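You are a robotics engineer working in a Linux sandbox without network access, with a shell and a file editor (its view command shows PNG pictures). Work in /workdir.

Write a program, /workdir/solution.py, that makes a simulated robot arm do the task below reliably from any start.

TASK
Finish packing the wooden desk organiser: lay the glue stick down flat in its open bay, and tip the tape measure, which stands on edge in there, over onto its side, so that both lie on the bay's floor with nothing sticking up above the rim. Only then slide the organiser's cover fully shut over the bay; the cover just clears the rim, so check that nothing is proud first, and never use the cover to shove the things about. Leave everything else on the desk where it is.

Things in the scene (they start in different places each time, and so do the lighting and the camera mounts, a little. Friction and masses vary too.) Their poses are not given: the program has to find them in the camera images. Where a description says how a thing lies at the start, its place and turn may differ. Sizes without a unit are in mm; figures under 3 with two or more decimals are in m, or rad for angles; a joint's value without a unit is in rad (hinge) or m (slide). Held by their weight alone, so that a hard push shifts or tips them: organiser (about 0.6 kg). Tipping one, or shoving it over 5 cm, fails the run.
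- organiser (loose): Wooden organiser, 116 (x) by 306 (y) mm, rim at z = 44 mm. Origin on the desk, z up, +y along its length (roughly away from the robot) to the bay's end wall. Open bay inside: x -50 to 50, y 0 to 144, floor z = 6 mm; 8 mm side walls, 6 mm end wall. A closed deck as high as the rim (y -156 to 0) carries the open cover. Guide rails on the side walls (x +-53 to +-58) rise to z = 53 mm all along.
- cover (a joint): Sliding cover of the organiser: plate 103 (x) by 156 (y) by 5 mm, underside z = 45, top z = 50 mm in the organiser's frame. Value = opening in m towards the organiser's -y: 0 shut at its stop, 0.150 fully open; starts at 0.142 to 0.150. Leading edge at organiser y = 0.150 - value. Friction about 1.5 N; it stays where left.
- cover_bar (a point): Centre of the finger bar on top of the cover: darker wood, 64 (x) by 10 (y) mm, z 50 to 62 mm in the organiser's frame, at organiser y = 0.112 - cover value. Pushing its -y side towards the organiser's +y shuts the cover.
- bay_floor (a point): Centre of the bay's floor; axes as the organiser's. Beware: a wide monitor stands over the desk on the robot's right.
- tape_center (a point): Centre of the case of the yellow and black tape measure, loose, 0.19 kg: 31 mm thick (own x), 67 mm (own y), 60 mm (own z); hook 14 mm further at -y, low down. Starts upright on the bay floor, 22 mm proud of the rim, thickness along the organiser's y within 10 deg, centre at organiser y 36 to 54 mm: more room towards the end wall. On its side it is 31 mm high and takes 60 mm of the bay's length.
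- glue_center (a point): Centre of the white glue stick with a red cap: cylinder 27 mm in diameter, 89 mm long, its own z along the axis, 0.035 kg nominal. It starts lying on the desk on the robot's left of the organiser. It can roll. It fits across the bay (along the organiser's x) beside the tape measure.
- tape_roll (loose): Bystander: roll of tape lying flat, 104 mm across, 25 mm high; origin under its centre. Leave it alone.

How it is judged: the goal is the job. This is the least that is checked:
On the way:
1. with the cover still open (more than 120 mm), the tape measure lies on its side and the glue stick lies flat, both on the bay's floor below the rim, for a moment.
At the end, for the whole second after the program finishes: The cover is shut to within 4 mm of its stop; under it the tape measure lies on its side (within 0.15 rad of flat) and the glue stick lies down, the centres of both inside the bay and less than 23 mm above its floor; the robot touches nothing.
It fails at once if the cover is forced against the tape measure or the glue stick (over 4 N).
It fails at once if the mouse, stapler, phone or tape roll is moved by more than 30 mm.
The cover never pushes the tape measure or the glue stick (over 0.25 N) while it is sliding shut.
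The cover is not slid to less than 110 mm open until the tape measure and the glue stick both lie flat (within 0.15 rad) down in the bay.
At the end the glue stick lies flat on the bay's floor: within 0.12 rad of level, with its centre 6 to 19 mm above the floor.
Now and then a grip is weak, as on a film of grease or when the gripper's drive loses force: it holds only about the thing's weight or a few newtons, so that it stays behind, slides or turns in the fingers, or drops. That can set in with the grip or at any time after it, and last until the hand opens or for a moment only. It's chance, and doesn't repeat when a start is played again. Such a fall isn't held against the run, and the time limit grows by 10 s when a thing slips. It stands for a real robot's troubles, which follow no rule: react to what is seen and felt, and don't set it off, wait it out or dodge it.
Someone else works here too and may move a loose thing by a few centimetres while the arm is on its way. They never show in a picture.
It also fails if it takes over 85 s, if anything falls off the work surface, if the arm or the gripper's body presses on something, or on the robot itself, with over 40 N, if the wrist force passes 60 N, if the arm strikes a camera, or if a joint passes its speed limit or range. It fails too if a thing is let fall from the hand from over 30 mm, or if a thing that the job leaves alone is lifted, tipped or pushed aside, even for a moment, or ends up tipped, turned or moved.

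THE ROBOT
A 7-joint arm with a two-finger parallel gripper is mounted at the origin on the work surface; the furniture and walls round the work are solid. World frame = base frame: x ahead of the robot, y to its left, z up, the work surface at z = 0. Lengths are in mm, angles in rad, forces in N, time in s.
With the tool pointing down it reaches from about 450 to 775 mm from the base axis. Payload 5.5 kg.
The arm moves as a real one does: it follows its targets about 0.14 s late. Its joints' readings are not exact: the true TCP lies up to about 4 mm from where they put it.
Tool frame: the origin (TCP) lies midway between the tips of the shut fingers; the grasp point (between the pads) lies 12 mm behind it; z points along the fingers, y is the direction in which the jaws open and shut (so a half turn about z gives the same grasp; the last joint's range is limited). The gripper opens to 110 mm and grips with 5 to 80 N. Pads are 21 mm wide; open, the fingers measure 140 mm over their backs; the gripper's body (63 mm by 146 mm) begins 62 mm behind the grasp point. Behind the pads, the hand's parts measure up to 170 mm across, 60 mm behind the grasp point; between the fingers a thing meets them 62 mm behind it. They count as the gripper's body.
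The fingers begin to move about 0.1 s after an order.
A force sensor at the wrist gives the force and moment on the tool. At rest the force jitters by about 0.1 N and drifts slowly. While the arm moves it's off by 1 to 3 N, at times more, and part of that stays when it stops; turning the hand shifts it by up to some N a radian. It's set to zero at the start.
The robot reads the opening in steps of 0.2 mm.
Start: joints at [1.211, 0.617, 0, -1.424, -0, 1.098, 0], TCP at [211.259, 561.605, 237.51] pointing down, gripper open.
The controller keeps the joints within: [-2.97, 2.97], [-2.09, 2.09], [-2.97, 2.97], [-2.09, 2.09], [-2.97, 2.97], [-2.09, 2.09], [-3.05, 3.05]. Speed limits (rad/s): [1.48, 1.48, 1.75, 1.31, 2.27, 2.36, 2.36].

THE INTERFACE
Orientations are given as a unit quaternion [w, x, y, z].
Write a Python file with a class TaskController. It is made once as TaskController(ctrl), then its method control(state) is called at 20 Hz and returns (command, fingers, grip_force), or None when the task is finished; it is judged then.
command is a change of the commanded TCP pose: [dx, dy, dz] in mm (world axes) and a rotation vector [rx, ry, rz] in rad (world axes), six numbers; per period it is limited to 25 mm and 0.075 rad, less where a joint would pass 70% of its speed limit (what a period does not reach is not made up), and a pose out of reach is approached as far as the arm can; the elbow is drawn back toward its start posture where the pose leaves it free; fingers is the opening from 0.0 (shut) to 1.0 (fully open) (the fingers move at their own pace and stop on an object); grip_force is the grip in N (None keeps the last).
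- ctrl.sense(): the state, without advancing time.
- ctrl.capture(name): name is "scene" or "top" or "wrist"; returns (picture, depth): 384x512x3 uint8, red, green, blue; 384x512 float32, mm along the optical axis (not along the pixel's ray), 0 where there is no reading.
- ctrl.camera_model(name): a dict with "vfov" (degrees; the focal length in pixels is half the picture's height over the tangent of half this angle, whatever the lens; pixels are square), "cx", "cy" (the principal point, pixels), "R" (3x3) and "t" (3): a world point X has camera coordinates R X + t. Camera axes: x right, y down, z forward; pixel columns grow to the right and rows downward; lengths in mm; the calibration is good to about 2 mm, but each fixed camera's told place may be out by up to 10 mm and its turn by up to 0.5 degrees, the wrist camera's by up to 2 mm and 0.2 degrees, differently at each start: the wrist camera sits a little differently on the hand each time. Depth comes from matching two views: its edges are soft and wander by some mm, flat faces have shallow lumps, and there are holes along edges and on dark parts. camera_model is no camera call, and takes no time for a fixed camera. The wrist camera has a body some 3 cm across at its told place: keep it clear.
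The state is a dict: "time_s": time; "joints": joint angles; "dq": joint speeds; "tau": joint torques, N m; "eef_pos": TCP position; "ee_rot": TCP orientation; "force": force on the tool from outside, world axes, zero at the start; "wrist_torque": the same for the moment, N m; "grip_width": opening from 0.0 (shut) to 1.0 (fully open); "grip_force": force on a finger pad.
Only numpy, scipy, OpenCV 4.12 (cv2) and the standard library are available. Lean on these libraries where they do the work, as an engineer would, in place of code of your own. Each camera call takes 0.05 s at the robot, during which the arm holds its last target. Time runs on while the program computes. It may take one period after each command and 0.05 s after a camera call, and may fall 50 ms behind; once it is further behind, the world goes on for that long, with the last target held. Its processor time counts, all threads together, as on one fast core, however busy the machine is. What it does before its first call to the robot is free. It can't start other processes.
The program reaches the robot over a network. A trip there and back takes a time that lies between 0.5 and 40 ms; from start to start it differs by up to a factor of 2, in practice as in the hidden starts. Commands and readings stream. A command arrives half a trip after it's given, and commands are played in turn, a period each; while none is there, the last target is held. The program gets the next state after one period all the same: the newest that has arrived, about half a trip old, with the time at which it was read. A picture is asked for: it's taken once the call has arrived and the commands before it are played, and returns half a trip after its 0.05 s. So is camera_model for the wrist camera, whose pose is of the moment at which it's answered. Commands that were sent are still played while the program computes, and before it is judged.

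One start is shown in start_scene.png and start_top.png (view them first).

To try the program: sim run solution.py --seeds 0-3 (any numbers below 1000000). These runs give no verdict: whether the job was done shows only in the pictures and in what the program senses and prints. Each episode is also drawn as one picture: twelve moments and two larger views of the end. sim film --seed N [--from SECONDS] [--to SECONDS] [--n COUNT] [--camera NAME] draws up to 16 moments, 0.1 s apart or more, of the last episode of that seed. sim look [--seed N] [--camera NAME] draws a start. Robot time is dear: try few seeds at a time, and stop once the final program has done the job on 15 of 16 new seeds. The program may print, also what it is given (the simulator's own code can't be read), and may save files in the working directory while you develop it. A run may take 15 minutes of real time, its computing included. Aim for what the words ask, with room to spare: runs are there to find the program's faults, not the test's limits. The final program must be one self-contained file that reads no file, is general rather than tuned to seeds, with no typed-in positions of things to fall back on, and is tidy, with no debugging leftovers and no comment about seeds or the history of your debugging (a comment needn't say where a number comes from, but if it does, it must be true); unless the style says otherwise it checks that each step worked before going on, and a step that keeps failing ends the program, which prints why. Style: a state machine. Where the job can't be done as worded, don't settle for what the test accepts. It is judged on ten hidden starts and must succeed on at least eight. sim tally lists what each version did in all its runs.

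```bash
cd /workdir; ls -la; sim --help; nproc; python3 -V
```

View /workdir/start_scene.png

View /workdir/start_top.png

```text
total 532
drwxr-xr-x  3 agent agent   4096 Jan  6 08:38 .
drwxr-xr-x 23 root  root    4096 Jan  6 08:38 ..
drwxr-xr-x  2 agent agent   4096 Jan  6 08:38 pics
-rw-r--r--  1 agent agent 281690 Jan  1  1970 start_scene.png
-rw-r--r--  1 agent agent 248594 Jan  1  1970 start_top.png
usage: sim [-h] {run,look,film,tally} ...

positional arguments:
  {run,look,film,tally}

options:
  -h, --help            show this help message and exit
4
Python 3.13.15
```

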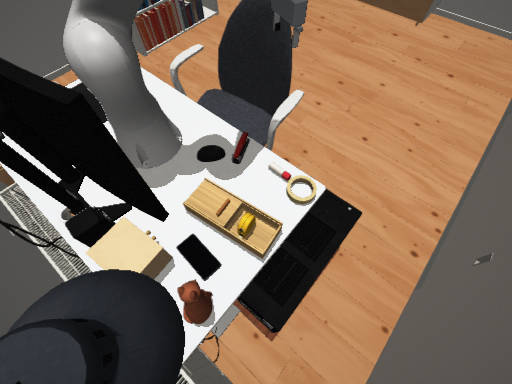

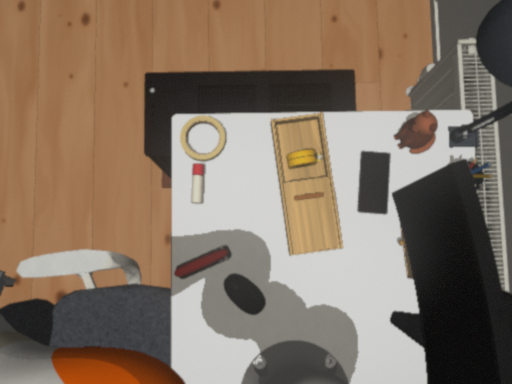

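```bash
cd /workdir; for c in run look film tally; do sim $c --help; done; ls pics
cat > probe.py <<'E'
import numpy as np, pickle, time
class TaskController:
    def __init__(s, ctrl):
        s.c=ctrl
        d={}
        for n in ("scene","top","wrist"):
            d[n]=(ctrl.capture(n),ctrl.camera_model(n))
            print(n,d[n][1])
        st=ctrl.sense(); print(st); d['st']=st
        pickle.dump(d,open('data_%d.pkl'%int(time.time()*1000),'wb'))
    def control(s,st): return None
E
sim run probe.py --seeds 0-3; ls . pics
```

```text
usage: sim run [-h] [--seeds SEEDS] [--film] program

positional arguments:
  program

options:
  -h, --help     show this help message and exit
  --seeds SEEDS
  --film
usage: sim look [-h] [--seed SEED] [--camera CAMERA]

options:
  -h, --help       show this help message and exit
  --seed SEED
  --camera CAMERA
usage: sim film [-h] [--seed SEED] [--from START] [--to STOP] [--n N]
                [--camera CAMERA]

options:
  -h, --help       show this help message and exit
  --seed SEED
  --from START
  --to STOP
  --n N
  --camera CAMERA
usage: sim tally [-h] [program]

positional arguments:
  program

options:
  -h, --help  show this help message and exit
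seed 0: ran (1.46 s)
  peaks (forces smoothed over 0.04 s; joint_speed as a share of its limit): {'wrist_N': 0.02, 'joint_speed': 0.0}
  printed:
    scene {'vfov': 73.42504749176359, 'cx': 256.7272145252982, 'cy': 191.5850011761078, 'R': array([[ 0.76249794,  0.64685551, -0.01322293],
           [ 0.54275715, -0.65064607, -0.53110673],
           [-0.35215277,  0.39779095, -0.84720174]]), 't': array([-385.6667167 , -160.11043664, 1034.80544037])}
    top {'vfov': 35.408401728521135, 'cx': 255.39908298410344, 'cy': 184.6854242446467, 'R': array([[-1.96801114e-04, -9.99998664e-01,  1.62301763e-03],
           [-9.92126709e-01, -8.01208992e-06, -1.25238147e-01],
           [ 1.25237993e-01, -1.63488614e-03, -9.92125381e-01]]), 't': array([  98.71572518,  484.47321119, 1319.88248827])}
    wrist {'vfov': 62.355383968759476, 'cx': 256.37251612231717, 'cy': 186.7292310989239, 'R': array([[ 9.35812150e-01, -3.52499090e-01,  1.11648175e-04],
           [-3.36408684e-01, -8.93000759e-01,  2.98962943e-01],
           [-1.05284463e-01, -2.79810714e-01, -9.54264715e-01]]), 't': array([  2.24574162, 534.12321666, 560.2983854 ])}
    {'time_s': 0.1583, 'joints': array([ 1.21100004e+00,  6.17302601e-01,  1.66459625e-06, -1.42439757e+00,
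           -1.81761418e-06,  1.09830056e+00, -5.54347957e-08]), 'dq': array([-1.47162985e-03, -4.32498793e-04, -1.84310592e-03, -4.04763822e-04,
           -1.77011154e-03, -7.16935870e-04,  7.06200823e-05]), 'tau': array([-3.80211283e-02, -5.99808111e+01, -4.24855568e-01,  2.46390394e+01,
           -6.77359427e-01,  1.04320792e-02,  5.33065346e-02]), 'eef_pos': array([211.25905598, 561.60617825, 237.50954876]), 'ee_rot': array([ 6.54636403e-04, -5.69174012e-01,  8.22216705e-01,  4.52768541e-04]), 'force': array([-0.13164196,  0.09923871, -0.1418941 ]), 'wrist_torque': array([0.00702743, 0.00130259, 0.00330292]), 'grip_force': 0.0, 'grip_width': 0.9996923076923078}
seed 1: ran (1.46 s)
  peaks (forces smoothed over 0.04 s; joint_speed as a share of its limit): {'wrist_N': 0.02, 'joint_speed': 0.0}
  printed:
    scene {'vfov': 73.42504749176359, 'cx': 256.7272145252982, 'cy': 191.5850011761078, 'R': array([[ 0.78057258,  0.62505491,  0.00357887],
           [ 0.53818722, -0.66915766, -0.51242808],
           [-0.31790086,  0.40191341, -0.85872269]]), 't': array([-444.35226675, -173.4717419 , 1016.26919096])}
    top {'vfov': 35.408401728521135, 'cx': 255.39908298410344, 'cy': 184.6854242446467, 'R': array([[-0.01907768, -0.99981595,  0.00202764],
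           [-0.9946891 ,  0.01877462, -0.10119839],
           [ 0.1011417 , -0.0039475 , -0.9948642 ]]), 't': array([  94.83550205,  444.70584805, 1324.33378616])}
    wrist {'vfov': 62.355383968759476, 'cx': 256.37251612231717, 'cy': 186.7292310989239, 'R': array([[ 9.35812150e-01, -3.52499090e-01,  1.11648175e-04],
           [-3.36408684e-01, -8.93000759e-01,  2.98962943e-01],
           [-1.05284463e-01, -2.79810714e-01, -9.54264715e-01]]), 't': array([  2.24601918, 534.12322259, 560.29847623])}
    {'time_s': 0.1583, 'joints': array([ 1.21099783e+00,  6.17299550e-01, -9.33685215e-07, -1.42439768e+00,
           -1.05165241e-06,  1.09830328e+00, -1.49788013e-06]), 'dq': array([ 0.00074391,  0.00077115, -0.00088646,  0.00024915, -0.00059423,
           -0.0009171 , -0.00089405]), 'tau': array([ 8.13800809e-04, -6.00597791e+01, -5.83086867e-01,  2.47158342e+01,
           -6.64206337e-01,  9.11847046e-03, -5.94622479e-02]), 'eef_pos': array([211.2613235 , 561.60485017, 237.51134151]), 'ee_rot': array([ 6.54965980e-04, -5.69172682e-01,  8.22217626e-01,  4.52494228e-04]), 'force': array([ 0.0167516 ,  0.14744829, -0.06171489]), 'wrist_torque': array([ 0.00525363, -0.01018882,  0.0078366 ]), 'grip_force': 0.0, 'grip_width': 0.9996923076923078}
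seed 2: ran (1.46 s)
  peaks (forces smoothed over 0.04 s; joint_speed as a share of its limit): {'wrist_N': 0.02, 'joint_speed': 0.0}
  printed:
    scene {'vfov': 73.42504749176359, 'cx': 256.7272145252982, 'cy': 191.5850011761078, 'R': array([[ 0.75529519,  0.65531647,  0.0094605 ],
           [ 0.56678192, -0.64586934, -0.51147928],
           [-0.32907055,  0.39167988, -0.85924353]]), 't': array([-393.35383967, -184.55923502, 1026.31764244])}
    top {'vfov': 35.408401728521135, 'cx': 255.39908298410344, 'cy': 184.6854242446467, 'R': array([[-0.02988028, -0.9995252 , -0.00751904],
           [-0.99187934,  0.03058039, -0.12345125],
           [ 0.12362257,  0.00376922, -0.99232215]]), 't': array([ 101.67798857,  467.33343818, 1347.57048982])}
    wrist {'vfov': 62.355383968759476, 'cx': 256.37251612231717, 'cy': 186.7292310989239, 'R': array([[ 9.35812150e-01, -3.52499090e-01,  1.11648175e-04],
           [-3.36408684e-01, -8.93000759e-01,  2.98962943e-01],
           [-1.05284463e-01, -2.79810714e-01, -9.54264715e-01]]), 't': array([  2.24658501, 534.12302324, 560.29840694])}
    {'time_s': 0.1583, 'joints': array([ 1.21100158e+00,  6.17300356e-01,  5.57823041e-07, -1.42439754e+00,
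           -6.45820289e-07,  1.09830205e+00,  4.91901459e-07]), 'dq': array([ 1.46449475e-04,  3.99023267e-04,  3.18006598e-04,  2.73325034e-04,
            5.23212822e-04, -6.39945984e-04,  8.10625735e-07]), 'tau': array([-2.06987221e-02, -6.00702051e+01, -3.91185230e-01,  2.45961578e+01,
           -6.47126190e-01,  2.23153282e-02,  8.89442039e-02]), 'eef_pos': array([211.25844743, 561.60626859, 237.51090821]), 'ee_rot': array([ 6.54848009e-04, -5.69173831e-01,  8.22216830e-01,  4.53160782e-04]), 'force': array([-0.17584573,  0.12519833,  0.0823004 ]), 'wrist_torque': array([ 0.00032335,  0.00106263, -0.00264229]), 'grip_force': 0.0, 'grip_width': 0.9996923076923078}
seed 3: ran (1.46 s)
  peaks (forces smoothed over 0.04 s; joint_speed as a share of its limit): {'wrist_N': 0.02, 'joint_speed': 0.0}
  printed:
    scene {'vfov': 73.42504749176359, 'cx': 256.7272145252982, 'cy': 191.5850011761078, 'R': array([[ 0.75456506,  0.65611505,  0.01202526],
           [ 0.56295128, -0.63778789, -0.52565432],
           [-0.33722015,  0.40341002, -0.85061327]]), 't': array([-411.13158053, -164.07683477, 1031.06455681])}
    top {'vfov': 35.408401728521135, 'cx': 255.39908298410344, 'cy': 184.6854242446467, 'R': array([[-1.22938924e-02, -9.99922880e-01, -1.75930505e-03],
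           [-9.94022350e-01,  1.24121910e-02, -1.08468913e-01],
           [ 1.08482385e-01,  4.15283387e-04, -9.94098285e-01]]), 't': array([  88.39051977,  462.61604669, 1347.37137163])}
    wrist {'vfov': 62.355383968759476, 'cx': 256.37251612231717, 'cy': 186.7292310989239, 'R': array([[ 9.35812150e-01, -3.52499090e-01,  1.11648175e-04],
           [-3.36408684e-01, -8.93000759e-01,  2.98962943e-01],
           [-1.05284463e-01, -2.79810714e-01, -9.54264715e-01]]), 't': array([  2.24599926, 534.12320975, 560.2984546 ])}
    {'time_s': 0.1583, 'joints': array([ 1.21099578e+00,  6.17297852e-01,  4.00844231e-06, -1.42439880e+00,
           -1.80838835e-06,  1.09830080e+00,  1.64565866e-06]), 'dq': array([ 0.00188498, -0.00069435,  0.00104618, -0.00058312,  0.00066758,
            0.00048899, -0.00208354]), 'tau': array([ 1.11938694e-01, -6.00272173e+01, -3.71689537e-01,  2.47383815e+01,
           -6.80040735e-01, -7.92235945e-03, -2.00693272e-03]), 'eef_pos': array([211.26019442, 561.60569031, 237.51196032]), 'ee_rot': array([ 6.55599081e-04, -5.69172347e-01,  8.22217857e-01,  4.54264653e-04]), 'force': array([-0.08086117,  0.18474098,  0.05770194]), 'wrist_torque': array([0.00944372, 0.00612269, 0.00451688]), 'grip_force': 0.0, 'grip_width': 0.9996923076923078}
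4 run
.:
data_1799224811586.pkl
data_1799224811591.pkl
data_1799224811663.pkl
data_1799224811726.pkl
pics
probe.py
start_scene.png
start_top.png

pics:
```

```bash
cd /workdir; mkdir -p d0; mv data_*.pkl d0; cat > v.py <<'E'
import pickle,glob,cv2,numpy as np
from scipy.spatial.transform import Rotation as Ro
rows=[]
def cloud(dep,m):
    f=192/np.tan(np.radians(m['vfov'])/2)
    v,u=np.mgrid[:384,:512]
    P=np.dstack([(u-m['cx'])/f*dep,(v-m['cy'])/f*dep,dep])
    return (P-m['t'])@m['R']
for f in sorted(glob.glob('d0/*.pkl')):
    d=pickle.load(open(f,'rb'))
    (im,dep),m=d['top']
    P=cloud(dep,m)
    z=cv2.applyColorMap(np.clip((P[...,2]+20)*2.5,0,255).astype('u1'),cv2.COLORMAP_JET); z[dep==0]=0
    rows.append(np.hstack([im[...,::-1],z,d['scene'][0][0][...,::-1]]))
    m=d['wrist'][1]; st=d['st']; R=Ro.from_quat(st['ee_rot'],scalar_first=True).as_matrix()
    print(R.T@(-m['R'].T@m['t']-st['eef_pos']), (m['R']@R).round(3),R.round(3))
    for n in('top','scene'): m=d[n][1];print(n,-m['R'].T@m['t'])
cv2.imwrite('o.png',np.vstack(rows))
cv2.imwrite('o2.png',d['wrist'][0][0][...,::-1])
E
python3 v.py
```

View /workdir/o.png

View /workdir/o2.png

```text
[ -77.39704662    1.98820033 -137.35449661] [[ 0.    -1.    -0.   ]
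 [ 0.954  0.    -0.3  ]
 [ 0.3    0.     0.954]] [[-0.352 -0.936  0.001]
 [-0.936  0.352  0.001]
 [-0.002  0.    -1.   ]]
top [ 314.77129378   82.08208339 1389.75453514]
scene [ 750.28853077 -250.83837256  795.73345787]
[ -77.39659511    1.98653646 -137.35575387] [[ 0.    -1.    -0.   ]
 [ 0.954  0.    -0.3  ]
 [ 0.3    0.     0.954]] [[-0.352 -0.936  0.001]
 [-0.936  0.352  0.001]
 [-0.002 -0.    -1.   ]]
top [ 299.98642246   82.25918671 1395.68146558]
scene [ 739.43401384 -263.4178765   791.17989048]
[ -77.39703697    1.98920892 -137.35537249] [[ 0.    -1.    -0.   ]
 [ 0.954  0.    -0.3  ]
 [ 0.3    0.     0.954]] [[-0.352 -0.936  0.001]
 [-0.936  0.352  0.001]
 [-0.002 -0.    -1.   ]]
top [ 310.20793081   91.69667524 1362.34349571]
scene [ 763.28232173 -246.78759706  785.39189579]
[ -77.39653695    1.98620488 -137.35709725] [[ 0.    -1.    -0.   ]
 [ 0.954  0.    -0.3  ]
 [ 0.3    0.     0.954]] [[-0.352 -0.936  0.001]
 [-0.936  0.352  0.001]
 [-0.002 -0.    -1.   ]]
top [ 315.37880625  100.87733249 1370.00322699]
scene [ 745.38075797 -266.34082373  786.55359574]
```

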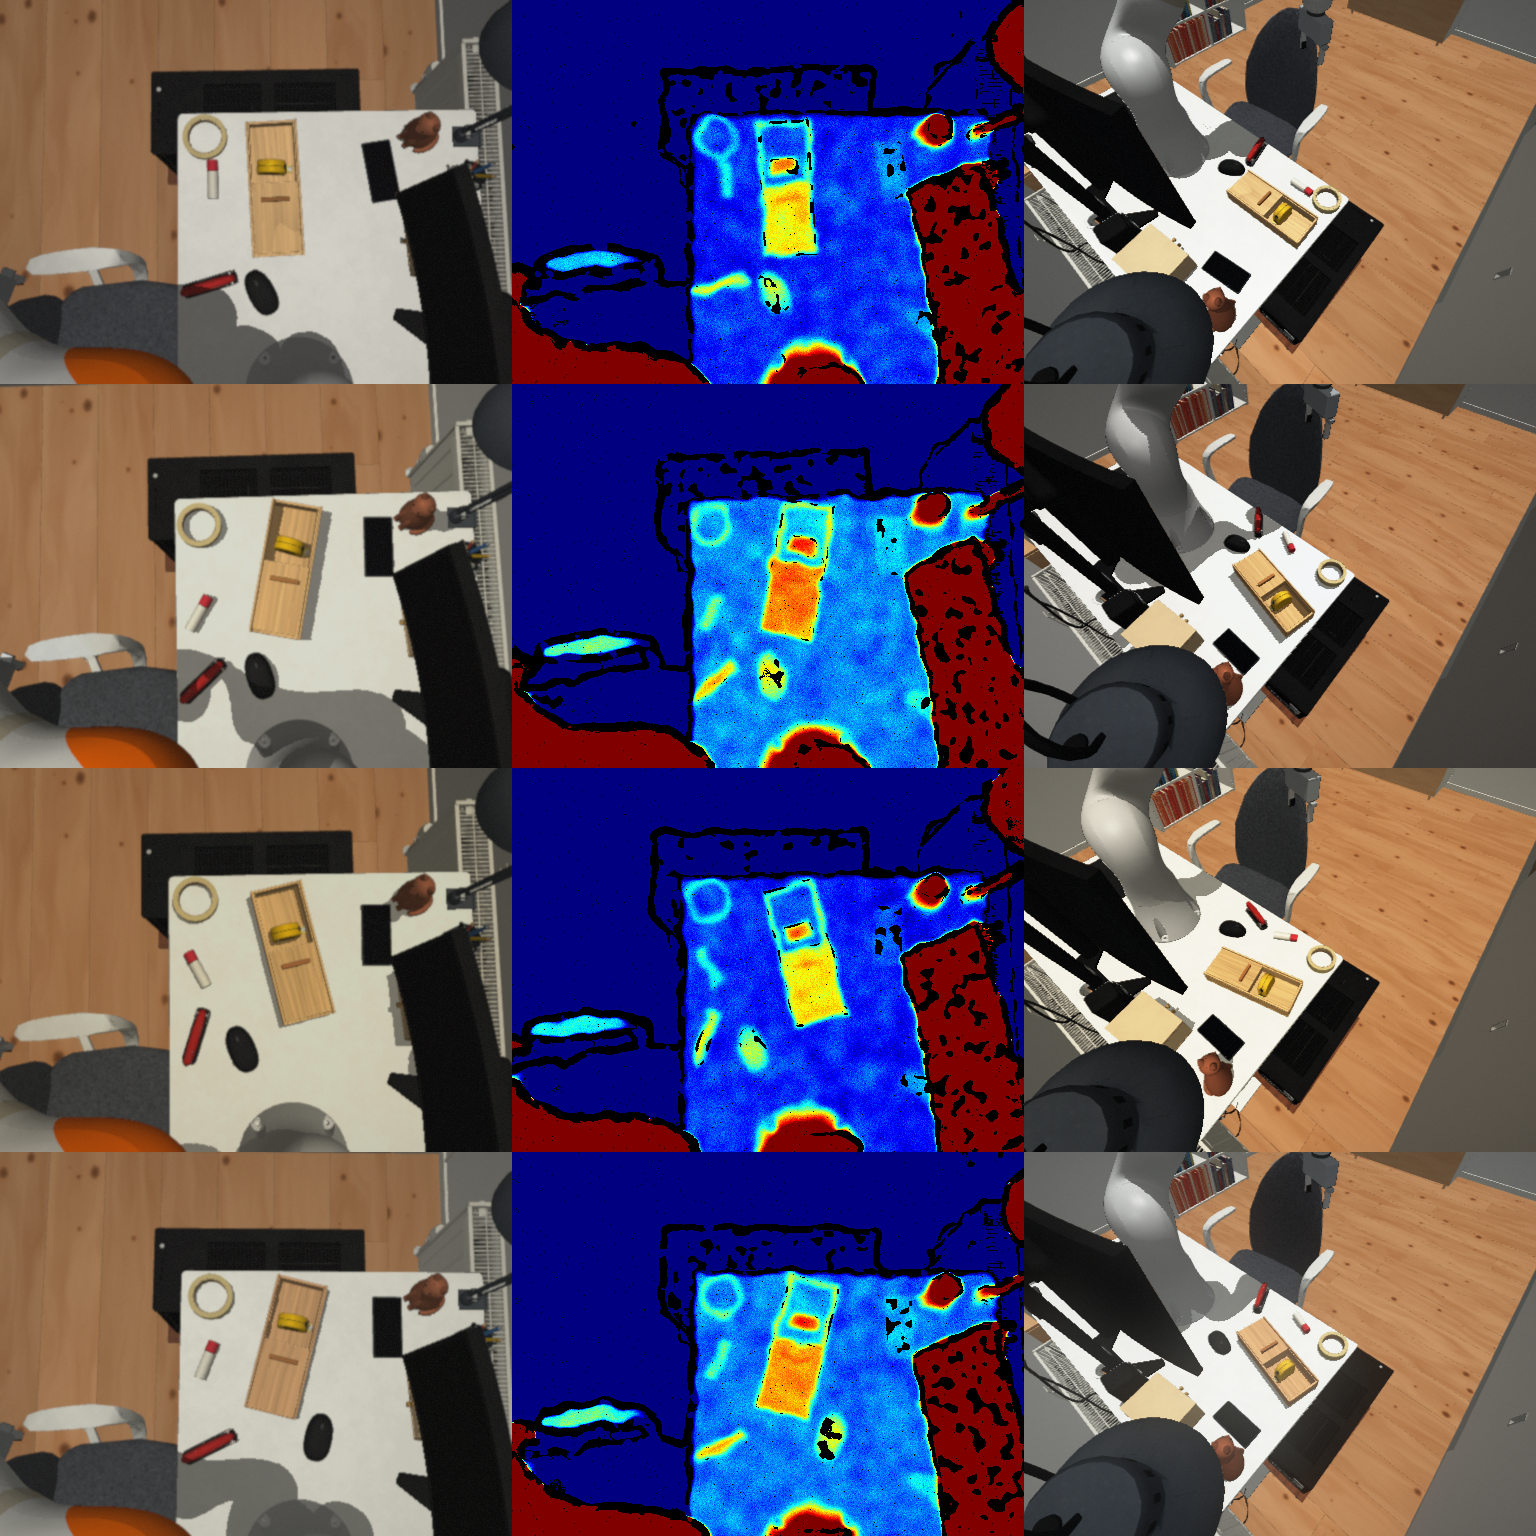

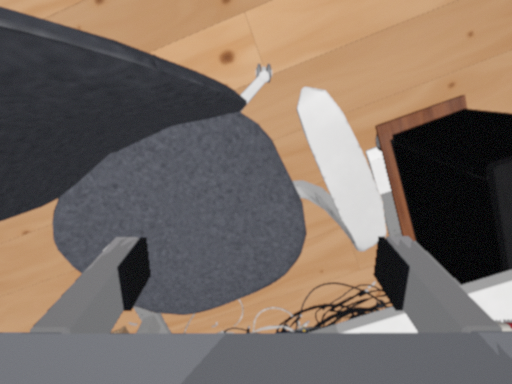

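```bash
cd /workdir; cat > v2.py <<'E'
import pickle,glob,cv2,numpy as np
exec(open('v.py').read().split("for f in")[0])
ims=[]
for f in sorted(glob.glob('d0/*.pkl'))[:2]:
    d=pickle.load(open(f,'rb'))
    H=np.full((450,500),-100.)
    for n in('top','scene'):
        (im,dep),m=d[n]
        P=cloud(dep,m)[dep>0]
        i=((900-P[:,0])/2).astype(int); j=((450-P[:,1])/2).astype(int)
        k=(i>=0)&(i<450)&(j>=0)&(j<500)
        np.maximum.at(H,(i[k],j[k]),P[k,2])
    H=cv2.dilate(H,np.ones((2,2)))
    z=cv2.applyColorMap(np.clip((H+50)/3,0,255).astype('u1'),cv2.COLORMAP_JET)
    for x in range(0,900,100): cv2.line(z,(0,(900-x)//2),(500,(900-x)//2),(255,255,255)); cv2.putText(z,str(x),(0,(900-x)//2),0,.4,(255,255,255))
    for y in range(-500,450,100): cv2.line(z,((450-y)//2,0),((450-y)//2,450),(255,255,255)); cv2.putText(z,str(y),((450-y)//2,10),0,.4,(255,255,255))
    ims.append(z)
    print(H[(900-450)//2,(450+190)//2:(450+300)//2:5])
cv2.imwrite('o.png',cv2.resize(np.hstack(ims),None,fx=1.6,fy=1.6))
E
python3 v2.py
```

View /workdir/o.png

```text
[ 9.73796960e+00  1.12214143e+00  8.45577197e+00  1.18783300e+01
  1.34377390e+01  3.76063066e-02 -9.17488198e-01  3.82630860e+02
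 -6.89995074e+00 -3.95975318e+00  9.81165749e+00]
[   9.77899992    8.22635524   11.35830599   12.27573553   -2.57513973
   -3.40791524   -7.36988132   -6.16085201   38.26888136 -100.
 -100.        ]
```

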